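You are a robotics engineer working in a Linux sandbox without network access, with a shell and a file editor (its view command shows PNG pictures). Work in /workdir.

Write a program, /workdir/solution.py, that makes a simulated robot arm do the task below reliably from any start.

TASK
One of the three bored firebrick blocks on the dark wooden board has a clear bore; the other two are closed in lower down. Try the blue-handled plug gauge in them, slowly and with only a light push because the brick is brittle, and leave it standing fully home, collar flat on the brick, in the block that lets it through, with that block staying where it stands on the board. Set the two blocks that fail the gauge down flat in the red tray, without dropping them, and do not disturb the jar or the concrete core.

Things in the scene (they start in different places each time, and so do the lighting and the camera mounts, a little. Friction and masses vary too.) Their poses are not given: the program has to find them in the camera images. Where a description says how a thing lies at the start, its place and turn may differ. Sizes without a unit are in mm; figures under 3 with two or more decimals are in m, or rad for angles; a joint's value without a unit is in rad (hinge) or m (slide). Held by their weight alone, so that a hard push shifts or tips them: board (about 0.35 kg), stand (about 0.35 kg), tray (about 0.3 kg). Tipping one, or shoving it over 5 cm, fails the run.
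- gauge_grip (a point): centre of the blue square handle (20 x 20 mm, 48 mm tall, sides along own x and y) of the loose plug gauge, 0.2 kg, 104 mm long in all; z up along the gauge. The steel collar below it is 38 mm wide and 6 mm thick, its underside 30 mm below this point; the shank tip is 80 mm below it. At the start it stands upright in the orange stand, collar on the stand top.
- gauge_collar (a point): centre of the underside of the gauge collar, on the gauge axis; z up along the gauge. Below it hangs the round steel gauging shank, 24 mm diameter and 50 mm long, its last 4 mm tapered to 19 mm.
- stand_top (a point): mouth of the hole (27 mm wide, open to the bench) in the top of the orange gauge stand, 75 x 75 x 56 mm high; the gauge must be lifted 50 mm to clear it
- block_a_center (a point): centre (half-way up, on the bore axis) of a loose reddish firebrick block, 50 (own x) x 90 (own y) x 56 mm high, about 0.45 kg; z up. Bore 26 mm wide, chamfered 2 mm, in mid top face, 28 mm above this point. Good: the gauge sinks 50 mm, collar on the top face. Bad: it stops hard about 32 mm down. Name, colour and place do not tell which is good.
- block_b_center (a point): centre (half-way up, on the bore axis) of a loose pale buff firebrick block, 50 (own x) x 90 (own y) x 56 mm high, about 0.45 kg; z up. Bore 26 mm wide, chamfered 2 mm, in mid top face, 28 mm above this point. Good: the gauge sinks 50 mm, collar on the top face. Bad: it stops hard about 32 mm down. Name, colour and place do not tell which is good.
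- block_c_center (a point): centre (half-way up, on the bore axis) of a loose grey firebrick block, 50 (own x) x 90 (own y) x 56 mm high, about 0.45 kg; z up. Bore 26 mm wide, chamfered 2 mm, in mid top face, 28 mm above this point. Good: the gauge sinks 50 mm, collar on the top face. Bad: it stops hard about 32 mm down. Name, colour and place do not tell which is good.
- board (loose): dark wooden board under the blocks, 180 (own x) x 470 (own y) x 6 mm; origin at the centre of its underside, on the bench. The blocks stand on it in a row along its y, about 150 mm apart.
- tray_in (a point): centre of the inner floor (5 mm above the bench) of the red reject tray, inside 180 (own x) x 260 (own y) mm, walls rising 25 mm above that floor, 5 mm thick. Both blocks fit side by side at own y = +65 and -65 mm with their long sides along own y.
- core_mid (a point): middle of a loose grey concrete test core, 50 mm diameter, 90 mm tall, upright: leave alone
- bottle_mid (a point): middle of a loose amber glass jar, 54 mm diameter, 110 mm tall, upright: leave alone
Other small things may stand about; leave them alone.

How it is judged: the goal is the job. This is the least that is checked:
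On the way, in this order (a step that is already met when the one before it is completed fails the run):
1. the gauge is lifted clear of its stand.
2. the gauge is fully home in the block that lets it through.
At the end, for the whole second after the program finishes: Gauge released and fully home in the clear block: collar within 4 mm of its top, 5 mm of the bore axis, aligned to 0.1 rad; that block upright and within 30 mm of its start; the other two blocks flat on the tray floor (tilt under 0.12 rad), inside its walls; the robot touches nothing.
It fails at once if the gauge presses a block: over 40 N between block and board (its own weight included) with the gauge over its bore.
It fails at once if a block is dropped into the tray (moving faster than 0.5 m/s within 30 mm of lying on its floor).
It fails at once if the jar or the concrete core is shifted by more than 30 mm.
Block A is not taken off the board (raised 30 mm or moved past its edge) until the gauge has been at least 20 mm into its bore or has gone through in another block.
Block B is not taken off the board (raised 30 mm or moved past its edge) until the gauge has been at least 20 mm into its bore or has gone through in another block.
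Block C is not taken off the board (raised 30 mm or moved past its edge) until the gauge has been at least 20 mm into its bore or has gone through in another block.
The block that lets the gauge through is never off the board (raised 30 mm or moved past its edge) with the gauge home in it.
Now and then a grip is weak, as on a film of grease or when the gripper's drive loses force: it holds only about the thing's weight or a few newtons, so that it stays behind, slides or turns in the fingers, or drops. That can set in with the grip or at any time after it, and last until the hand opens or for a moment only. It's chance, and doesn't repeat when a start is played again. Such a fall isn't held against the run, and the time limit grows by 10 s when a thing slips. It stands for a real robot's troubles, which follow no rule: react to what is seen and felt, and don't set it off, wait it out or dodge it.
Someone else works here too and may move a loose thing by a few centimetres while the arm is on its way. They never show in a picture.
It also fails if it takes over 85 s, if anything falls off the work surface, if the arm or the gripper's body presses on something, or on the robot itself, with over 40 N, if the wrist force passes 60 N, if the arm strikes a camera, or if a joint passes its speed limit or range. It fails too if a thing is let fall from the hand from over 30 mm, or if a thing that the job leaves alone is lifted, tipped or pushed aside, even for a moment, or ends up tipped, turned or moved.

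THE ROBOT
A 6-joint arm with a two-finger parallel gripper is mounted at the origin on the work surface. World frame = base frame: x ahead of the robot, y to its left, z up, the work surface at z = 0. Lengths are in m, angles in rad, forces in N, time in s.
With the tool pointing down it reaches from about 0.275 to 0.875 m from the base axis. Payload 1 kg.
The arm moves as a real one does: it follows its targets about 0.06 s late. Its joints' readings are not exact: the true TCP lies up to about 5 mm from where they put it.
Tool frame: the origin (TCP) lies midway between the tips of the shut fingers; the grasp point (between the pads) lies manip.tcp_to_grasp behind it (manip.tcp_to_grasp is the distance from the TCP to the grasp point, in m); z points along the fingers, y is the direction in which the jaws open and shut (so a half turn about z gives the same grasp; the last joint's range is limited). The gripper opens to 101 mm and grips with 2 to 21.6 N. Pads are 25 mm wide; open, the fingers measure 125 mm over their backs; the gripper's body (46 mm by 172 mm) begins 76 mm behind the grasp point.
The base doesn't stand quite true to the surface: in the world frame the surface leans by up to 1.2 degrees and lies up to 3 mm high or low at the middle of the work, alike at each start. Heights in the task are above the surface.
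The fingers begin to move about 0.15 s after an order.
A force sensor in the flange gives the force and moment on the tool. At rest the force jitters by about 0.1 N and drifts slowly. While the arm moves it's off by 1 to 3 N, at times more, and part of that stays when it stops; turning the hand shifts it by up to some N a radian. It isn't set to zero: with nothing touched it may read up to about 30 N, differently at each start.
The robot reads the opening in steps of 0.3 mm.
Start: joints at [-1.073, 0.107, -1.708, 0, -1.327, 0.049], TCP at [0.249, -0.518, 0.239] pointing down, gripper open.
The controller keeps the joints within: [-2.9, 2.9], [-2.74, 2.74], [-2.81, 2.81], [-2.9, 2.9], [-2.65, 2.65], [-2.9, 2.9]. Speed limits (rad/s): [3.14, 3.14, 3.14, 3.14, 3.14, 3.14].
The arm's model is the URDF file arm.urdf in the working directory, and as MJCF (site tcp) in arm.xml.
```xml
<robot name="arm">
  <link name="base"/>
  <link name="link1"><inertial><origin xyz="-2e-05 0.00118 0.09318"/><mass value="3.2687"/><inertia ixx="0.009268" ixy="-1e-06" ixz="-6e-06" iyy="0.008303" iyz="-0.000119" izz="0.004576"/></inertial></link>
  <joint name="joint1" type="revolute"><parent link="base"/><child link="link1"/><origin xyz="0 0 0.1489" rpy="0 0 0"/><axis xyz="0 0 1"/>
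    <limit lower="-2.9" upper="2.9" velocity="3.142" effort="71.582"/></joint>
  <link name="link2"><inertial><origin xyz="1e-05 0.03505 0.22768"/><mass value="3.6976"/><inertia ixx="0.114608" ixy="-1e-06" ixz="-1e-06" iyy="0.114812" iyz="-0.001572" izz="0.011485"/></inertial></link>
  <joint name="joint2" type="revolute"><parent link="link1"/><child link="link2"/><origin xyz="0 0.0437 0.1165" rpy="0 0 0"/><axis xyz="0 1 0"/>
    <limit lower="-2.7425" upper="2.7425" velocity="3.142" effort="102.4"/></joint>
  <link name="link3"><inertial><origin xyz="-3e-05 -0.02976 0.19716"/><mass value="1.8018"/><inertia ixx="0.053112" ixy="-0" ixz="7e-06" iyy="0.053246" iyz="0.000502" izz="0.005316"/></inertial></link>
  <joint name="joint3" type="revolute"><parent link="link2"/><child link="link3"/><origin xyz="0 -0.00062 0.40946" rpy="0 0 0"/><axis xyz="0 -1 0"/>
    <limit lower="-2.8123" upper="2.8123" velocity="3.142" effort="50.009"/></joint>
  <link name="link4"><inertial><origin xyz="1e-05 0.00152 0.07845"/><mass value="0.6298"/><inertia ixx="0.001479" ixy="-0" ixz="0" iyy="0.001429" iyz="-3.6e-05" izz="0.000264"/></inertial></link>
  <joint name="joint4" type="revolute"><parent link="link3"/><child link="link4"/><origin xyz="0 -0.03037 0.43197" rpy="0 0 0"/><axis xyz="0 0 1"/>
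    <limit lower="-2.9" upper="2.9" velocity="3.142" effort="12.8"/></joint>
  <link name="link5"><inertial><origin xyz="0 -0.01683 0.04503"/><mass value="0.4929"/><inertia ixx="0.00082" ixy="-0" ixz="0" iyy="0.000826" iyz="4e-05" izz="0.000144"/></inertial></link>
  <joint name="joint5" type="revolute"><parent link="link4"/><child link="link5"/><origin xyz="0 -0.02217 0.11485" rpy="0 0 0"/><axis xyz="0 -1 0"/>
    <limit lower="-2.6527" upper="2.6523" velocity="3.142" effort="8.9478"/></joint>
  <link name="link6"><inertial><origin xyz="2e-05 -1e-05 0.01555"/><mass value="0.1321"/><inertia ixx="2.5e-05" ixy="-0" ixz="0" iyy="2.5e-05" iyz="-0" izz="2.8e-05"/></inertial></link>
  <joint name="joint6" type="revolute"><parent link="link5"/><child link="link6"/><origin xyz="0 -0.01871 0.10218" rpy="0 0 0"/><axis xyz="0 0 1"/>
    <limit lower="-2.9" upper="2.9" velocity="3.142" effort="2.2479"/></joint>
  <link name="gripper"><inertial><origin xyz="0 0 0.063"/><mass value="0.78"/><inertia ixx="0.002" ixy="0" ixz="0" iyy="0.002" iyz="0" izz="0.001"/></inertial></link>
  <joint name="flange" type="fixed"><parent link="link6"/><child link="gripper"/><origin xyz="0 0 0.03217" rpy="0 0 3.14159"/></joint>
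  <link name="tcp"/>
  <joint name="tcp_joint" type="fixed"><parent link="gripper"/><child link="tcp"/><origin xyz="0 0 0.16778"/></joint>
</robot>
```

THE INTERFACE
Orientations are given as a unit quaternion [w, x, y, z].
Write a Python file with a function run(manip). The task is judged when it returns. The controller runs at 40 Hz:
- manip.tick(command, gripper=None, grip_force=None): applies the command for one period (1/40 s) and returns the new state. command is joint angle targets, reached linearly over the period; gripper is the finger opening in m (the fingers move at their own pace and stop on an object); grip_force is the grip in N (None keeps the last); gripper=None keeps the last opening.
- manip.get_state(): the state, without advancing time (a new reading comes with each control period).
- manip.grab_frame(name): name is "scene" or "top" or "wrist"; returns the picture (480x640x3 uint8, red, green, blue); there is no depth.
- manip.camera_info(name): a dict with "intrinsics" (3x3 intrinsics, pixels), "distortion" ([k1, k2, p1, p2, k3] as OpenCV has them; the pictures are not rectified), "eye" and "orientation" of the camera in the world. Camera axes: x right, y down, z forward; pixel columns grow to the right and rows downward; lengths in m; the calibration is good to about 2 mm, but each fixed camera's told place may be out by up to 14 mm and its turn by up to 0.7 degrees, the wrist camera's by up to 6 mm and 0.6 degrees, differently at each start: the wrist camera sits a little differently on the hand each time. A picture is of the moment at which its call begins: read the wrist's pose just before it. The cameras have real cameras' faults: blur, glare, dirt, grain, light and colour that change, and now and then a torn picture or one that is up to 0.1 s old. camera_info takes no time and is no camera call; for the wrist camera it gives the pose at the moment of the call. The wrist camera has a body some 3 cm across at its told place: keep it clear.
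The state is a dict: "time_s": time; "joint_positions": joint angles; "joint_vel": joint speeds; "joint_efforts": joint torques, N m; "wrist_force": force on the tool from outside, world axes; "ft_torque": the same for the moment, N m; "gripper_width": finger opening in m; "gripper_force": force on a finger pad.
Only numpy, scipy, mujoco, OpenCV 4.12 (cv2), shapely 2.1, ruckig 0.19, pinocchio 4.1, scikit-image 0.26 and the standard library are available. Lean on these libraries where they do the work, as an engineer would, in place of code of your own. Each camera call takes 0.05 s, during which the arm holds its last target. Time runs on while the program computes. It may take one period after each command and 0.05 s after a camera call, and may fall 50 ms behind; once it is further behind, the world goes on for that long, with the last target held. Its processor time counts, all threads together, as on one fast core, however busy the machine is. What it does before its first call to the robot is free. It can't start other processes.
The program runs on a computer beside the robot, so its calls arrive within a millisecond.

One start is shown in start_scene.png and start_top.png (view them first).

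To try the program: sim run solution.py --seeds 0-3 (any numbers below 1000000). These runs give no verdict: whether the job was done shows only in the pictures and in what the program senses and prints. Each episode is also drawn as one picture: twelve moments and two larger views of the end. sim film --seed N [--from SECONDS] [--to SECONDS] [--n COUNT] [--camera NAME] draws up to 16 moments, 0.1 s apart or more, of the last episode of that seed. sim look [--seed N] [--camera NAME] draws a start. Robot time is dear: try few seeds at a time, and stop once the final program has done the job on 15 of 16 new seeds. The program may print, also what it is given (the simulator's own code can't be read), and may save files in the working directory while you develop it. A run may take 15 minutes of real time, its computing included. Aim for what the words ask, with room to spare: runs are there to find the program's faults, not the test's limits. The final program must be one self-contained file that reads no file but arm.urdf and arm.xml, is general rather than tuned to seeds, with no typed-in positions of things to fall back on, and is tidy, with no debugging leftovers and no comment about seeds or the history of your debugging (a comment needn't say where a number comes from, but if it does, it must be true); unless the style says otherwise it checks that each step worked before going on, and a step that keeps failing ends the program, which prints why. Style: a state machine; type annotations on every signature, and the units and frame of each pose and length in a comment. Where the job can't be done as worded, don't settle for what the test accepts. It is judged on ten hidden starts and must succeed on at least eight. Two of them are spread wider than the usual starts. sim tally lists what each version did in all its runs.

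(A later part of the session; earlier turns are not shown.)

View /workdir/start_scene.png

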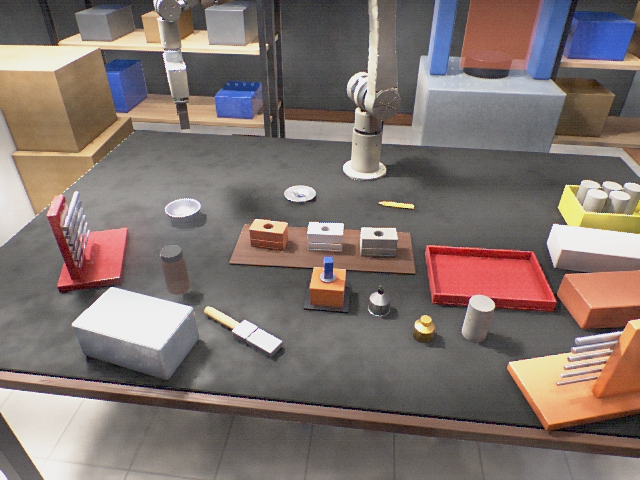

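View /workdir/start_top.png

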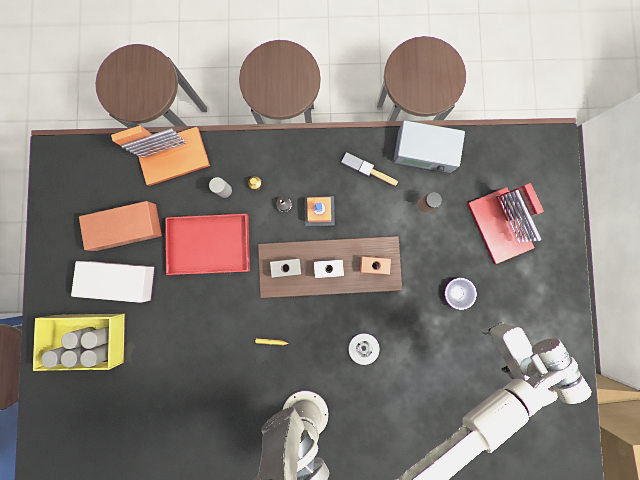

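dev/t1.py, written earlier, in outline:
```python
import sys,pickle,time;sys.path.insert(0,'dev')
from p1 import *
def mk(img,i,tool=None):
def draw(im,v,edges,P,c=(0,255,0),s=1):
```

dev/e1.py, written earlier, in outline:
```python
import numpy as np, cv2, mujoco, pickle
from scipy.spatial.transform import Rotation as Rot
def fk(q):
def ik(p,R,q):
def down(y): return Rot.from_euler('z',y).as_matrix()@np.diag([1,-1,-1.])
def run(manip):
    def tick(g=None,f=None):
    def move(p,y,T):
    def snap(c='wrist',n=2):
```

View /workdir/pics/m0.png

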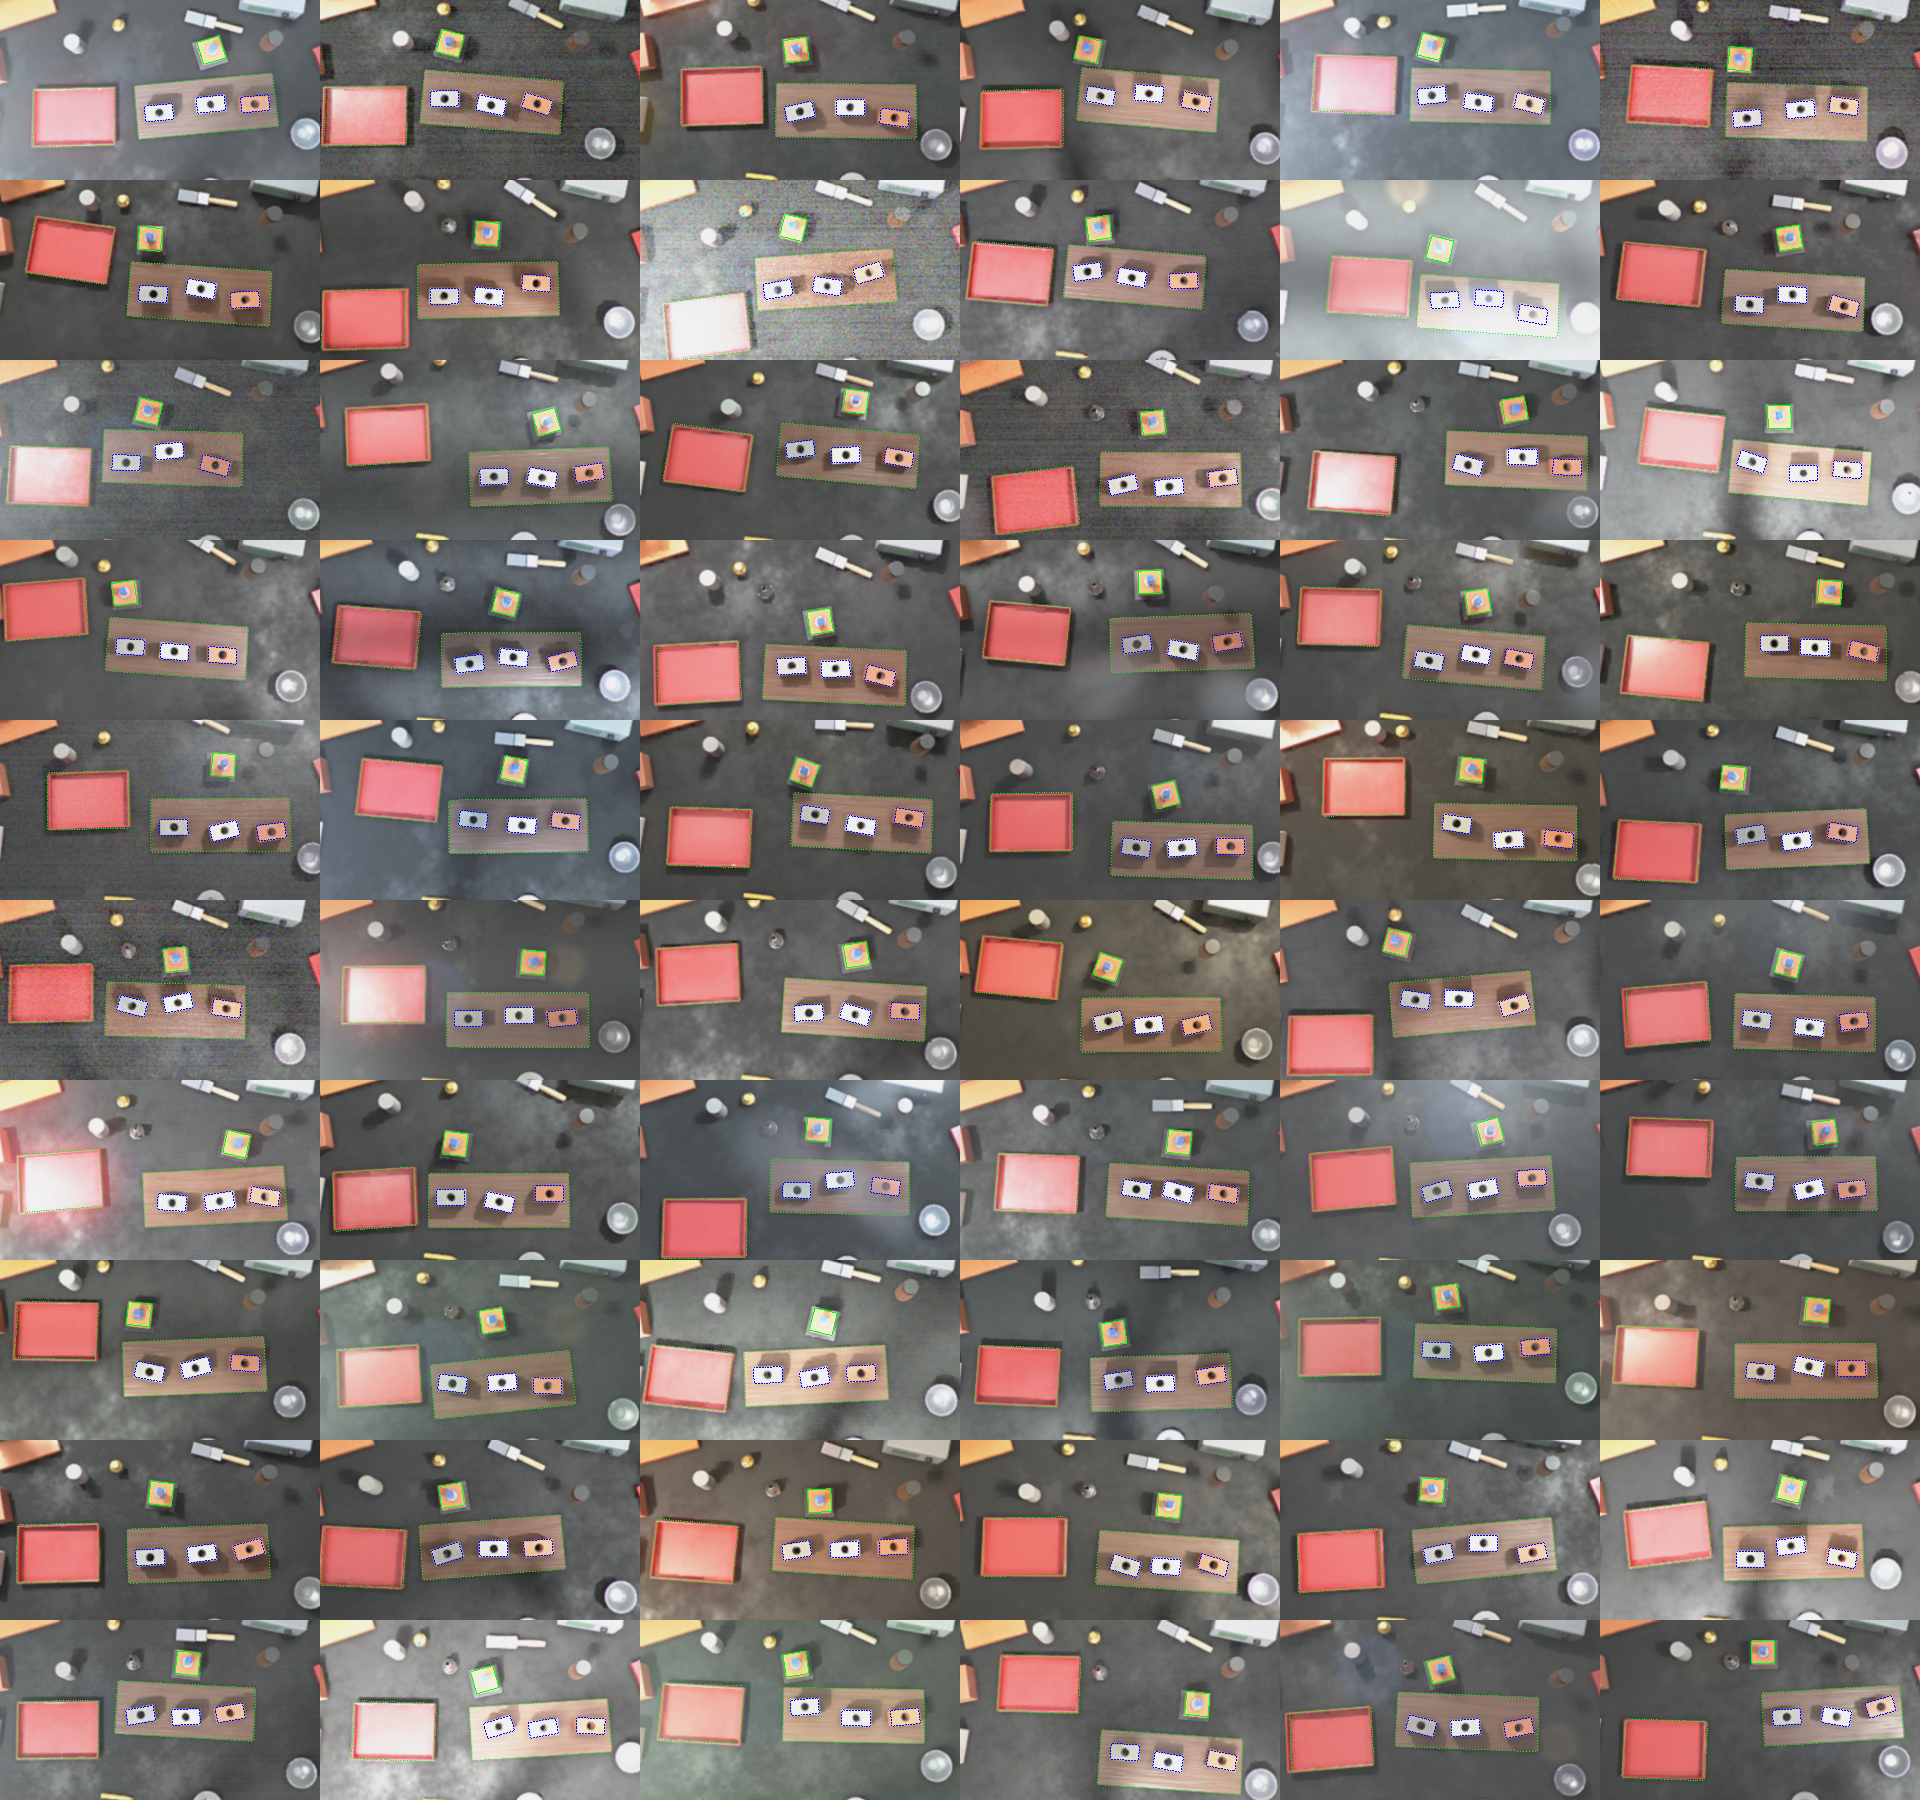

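```bash
cd /workdir; cat > dev/t2.py <<'E'
from t1 import *
from e1 import fk
b,bl,t,s=survey(mk(pics[0][3],pics[0][2]))
things={f'b{i}':(BLOCK,BLOCK_TOP,bl[i][1],.006) for i in range(3)}
things['stand']=(STAND,STAND_TOP,s[0][1],0);things['tray']=(TRAY,TRAY_TOP,t[0][1],0)
W=[p for p in pics if p[0]=='wrist'][::2]
S=[];out=[]
for k,(c,st,i,img) in enumerate(W[:10]):
    p,R=fk(st['joint_positions']);T=np.eye(4);T[:3,:3]=R;T[:3,3]=p
    v=mk(img,i,T);v.screens=hand_solids(st['gripper_width']);mount=inverse(T)@v.camera
    im=img[:,:,::-1].copy()
    for n,(sh,tp,P,h) in things.items():
        u=v.project(apply(inverse(v.camera)@P,[[0,0,.05]]))[0]
        if not(30<u[0]<610 and 30<u[1]<400):continue
        t0=time.process_time()
        m=v.search(tp,P,(.05,.05),.0015 if n!='tray' else .003,.35,count=2)
        f=v.refine(sh,m[0][1],NEAR_SURFACE)
        print(k,n,np.round([x[0] for x in m],2),'%.2f %d'%(f.support,len(f.points)),(f.pose[:3,3]*1e3).round(1),np.degrees(turn_of(f.pose)).round(1),'%.3f'%(time.process_time()-t0))
        for u in f.pixels:cv2.circle(im,tuple(np.rint(u).astype(int)),1,(0,255,0),-1)
        if f.support>.6:S.append((k,v,n,f))
        if n=='stand':
            m=v.search(HANDLE_TOP,f.pose@shift(z=.056),(.005,.005),.0008)
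            g=v.refine(GAUGE_HEAD,m[0][1],ANY_HEIGHT)
            print('   gauge %.2f %.2f'%(m[0][0],g.support),((inverse(f.pose)@g.pose)[:3,3]*1e3).round(1),np.degrees(yaw_of(g.pose)).round(1))
            for u in g.pixels:cv2.circle(im,tuple(np.rint(u).astype(int)),1,(0,255,255),-1)
    out.append(im)
cv2.imwrite('pics/m0.png',np.vstack([np.hstack(out[3*k:3*k+3]) for k in range(3)]))
for sel in (range(10),(1,6,7),(1,6),(1,5),(1,5,8),(1,6,8),(1,5,6,7),(1,2,5)):
    t0=time.process_time()
    M,sf,th,e=calibrate([x[1:] for x in S if x[0] in sel],{n:x[3] for n,x in things.items()},mount,shift(.5))
    print(sel,'%.2f'%e,((M[:3,3]-mount[:3,3])*1e3).round(1),np.degrees(turn_of(inverse(mount)@M)).round(2),(sf[2,3]*1e3).round(1),np.degrees(turn_of(sf)).round(2),(th['b0'][:3,3]*1e3).round(1),'%.2fs'%(time.process_time()-t0))
E
python3 dev/t2.py
```

View /workdir/pics/m0.png

```text
0 b1 [0.75 0.52] 0.91 20 [ 496.3 -193.1   -1. ] [0.2 0.  4.8] 0.008
0 b2 [0.75 0.51] 0.97 135 [ 494.2 -336.     1.1] [1.1 0.1 1.7] 0.008
0 stand [0.67 0.56] 0.00 0 [ 671.4 -205.7    0. ] [ 0.   0.  18.3] 0.005
   gauge 0.68 0.00 [ 0.  0. 56.] 22.8
1 b1 [0.79 0.56] 0.98 136 [ 496.2 -196.5    5.3] [1.1 0.1 5.4] 0.009
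1 stand [0.77 0.66] 1.00 88 [ 673.1 -204.1   -1.2] [ 0.3 -0.2 16.3] 0.008
   gauge 0.71 0.89 [ 5.6 -0.3 46.4] 26.4
2 b1 [0.74 0.56] 0.98 136 [ 496.1 -196.3    4.5] [1.6 0.2 5.5] 0.009
2 stand [0.6  0.59] 0.75 70 [ 638.9 -215.1   -0. ] [ 0.4  0.2 17.1] 0.008
   gauge 0.44 0.22 [ 0.3 -1.1 53.8] 25.3
3 b0 [0.81 0.57] 0.97 135 [473.3 -29.8   4.4] [1.3 0.1 3.1] 0.009
4 tray [0.82 0.7 ] 1.00 79 [ 4.672e+02  2.496e+02 -3.000e-01] [ 0.3 -0.1  0.7] 0.011
5 b0 [0.77 0.57] 0.89 148 [463.5 -28.3   3.8] [0.8 0.2 2.8] 0.009
5 b1 [0.8 0.5] 0.93 138 [ 487.9 -195.9    6.5] [0.3 0.5 5.4] 0.009
5 b2 [0.75 0.52] 0.94 155 [ 4.856e+02 -3.379e+02  2.000e-01] [0.3 0.7 2. ] 0.009
6 b0 [0.81 0.54] 0.92 146 [464.1 -28.5   4.7] [1.  0.2 3. ] 0.009
6 b1 [0.8 0.5] 0.95 138 [ 488.3 -196.4    5.3] [0.3 0.5 5.5] 0.009
6 b2 [0.74 0.5 ] 0.96 159 [ 486.4 -338.     0.9] [0.3 0.6 2.1] 0.008
7 b1 [0.69 0.59] 0.96 133 [ 487.5 -204.2    5.4] [0.1 0.3 5.5] 0.009
7 b2 [0.72 0.49] 0.00 0 [ 487.4 -350.8   -3.9] [0.2 0.  0.8] 0.005
7 stand [0.7  0.56] 0.98 50 [ 664.1 -211.6   -1.3] [ 0.   0.1 16.4] 0.007
   gauge 0.63 0.84 [ 6.  -5.4 45.4] 29.6
8 stand [0.83 0.66] 1.00 100 [ 6.664e+02 -2.053e+02 -6.000e-01] [ 0.  -0.4 16.5] 0.009
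   gauge 0.66 0.86 [-3.  -1.2 43.2] 25.5
9 stand [0.82 0.64] 1.00 87 [ 666.3 -205.5   -1.5] [ 0.1 -0.1 16.5] 0.009
   gauge 0.70 0.77 [-2.5 -1.1 47.8] 25.9
range(0, 10) 1.67 [ 1.6  3.7 -0.5] [0.43 0.07 0.42] -0.3 [0.37 0.17 0.  ] [469.2 -33.9   5.5] 0.08s
(1, 6, 7) 0.33 [1.6 3.5 0.2] [ 0.37  0.14 -0.01] 0.1 [0.55 0.08 0.  ] [468.3 -34.1   5.8] 0.03s
(1, 6) 0.32 [ 2.  3. -0.] [0.31 0.21 0.01] -0.0 [0.51 0.15 0.  ] [468.2 -33.9   5.8] 0.04s
(1, 5) 0.31 [1.8 3.1 0.4] [0.34 0.2  0.01] 0.2 [0.57 0.23 0.  ] [468.2 -34.1   6. ] 0.03s
(1, 5, 8) 0.29 [ 1.3  3.1 -0. ] [0.47 0.12 0.44] -0.0 [0.49 0.18 0.  ] [469.5 -33.6   5.8] 0.04s
(1, 6, 8) 0.33 [2.2 3.9 0. ] [ 0.32 -0.    0.46] -0.0 [0.56 0.11 0.  ] [469.5 -33.5   5.7] 0.04s
(1, 5, 6, 7) 0.34 [1.6 3.5 0.1] [ 0.38  0.15 -0.01] 0.1 [0.57 0.1  0.  ] [468.3 -34.    5.8] 0.03s
(1, 2, 5) 0.91 [1.2 2.8 0.5] [0.48 0.23 0.02] 0.3 [0.71 0.13 0.  ] [468.7 -34.    5.9] 0.03s
```

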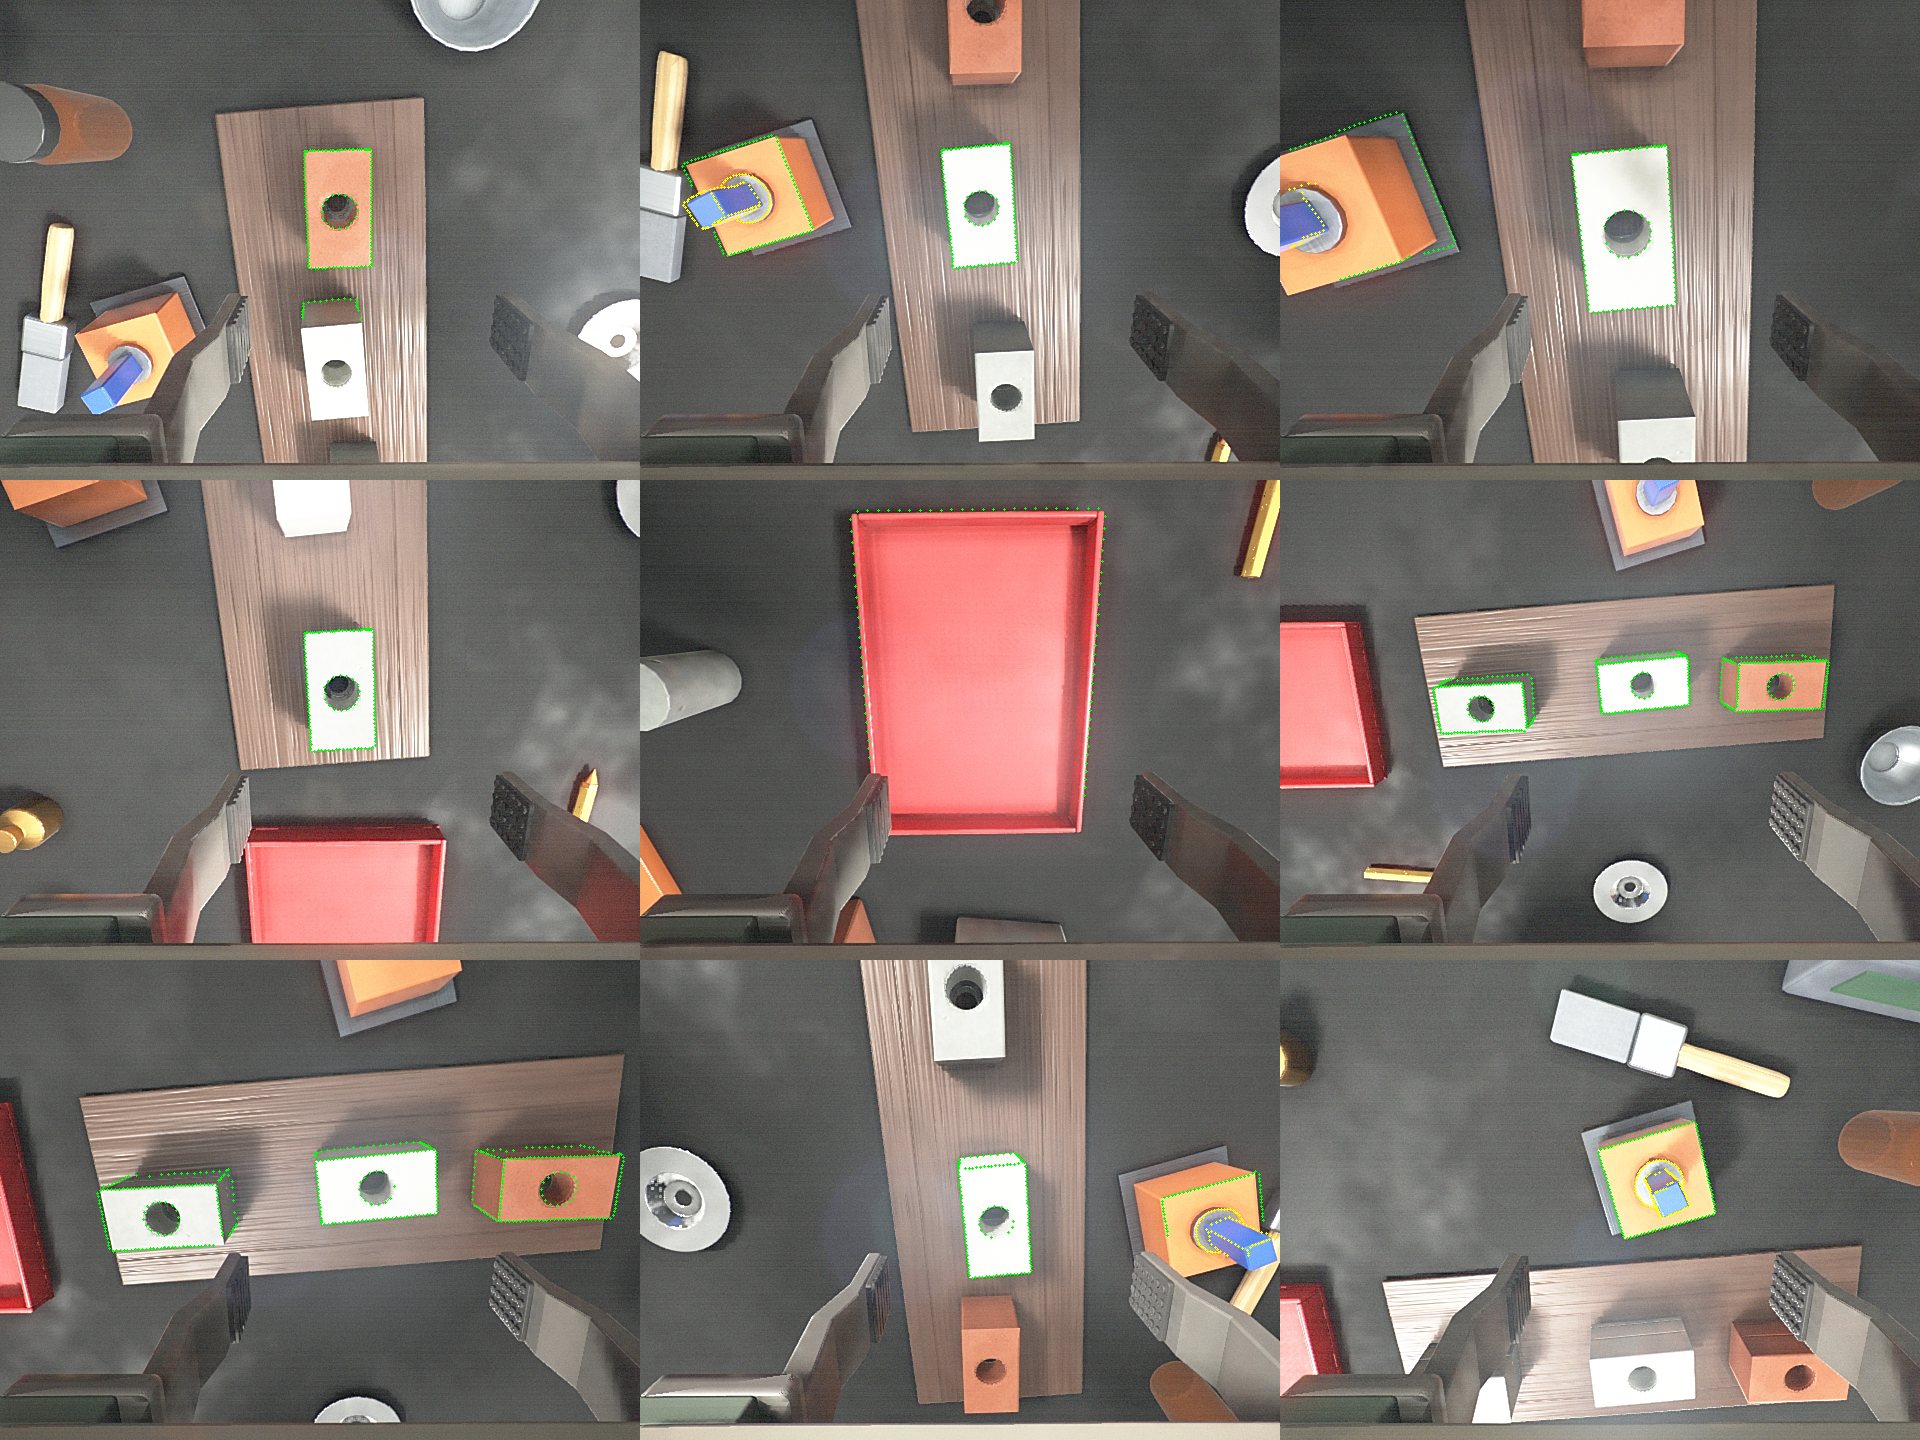

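```bash
cd /workdir; cat >> dev/t2.py <<'E'
M,sf,th,e=calibrate([x[1:] for x in S if x[0] in (1,5,6,7,8,9)],{n:x[3] for n,x in things.items()},mount,shift(.5))
out=[]
for k in (1,7,9):
    v=[x[1] for x in S if x[0]==k][0];v.camera=v.tool@M
    G=th['stand']@shift(z=.056,yaw=np.radians(9.5))
    im=cv2.resize(cv2.undistort(W[k][3],W[k][2]['intrinsics'],W[k][2]['distortion'])[:,:,::-1],None,fx=4,fy=4,interpolation=cv2.INTER_CUBIC)
    draw(im,v,GAUGE_HEAD.visible_edges(apply(inverse(G),v.camera[:3,3])),G,(0,255,0),4)
    draw(im,v,STAND.edges,th['stand'],(0,255,0),4)
    u=(v.project(apply(inverse(v.camera)@G,[[0,0,.02]]))[0]*4).astype(int);u=np.clip(u,300,2260)
    out.append(im[u[1]-300:u[1]+300,u[0]-300:u[0]+300])
cv2.imwrite('pics/m0.png',np.hstack(out))
E
python3 dev/t2.py >/dev/null
```

View /workdir/pics/m0.png

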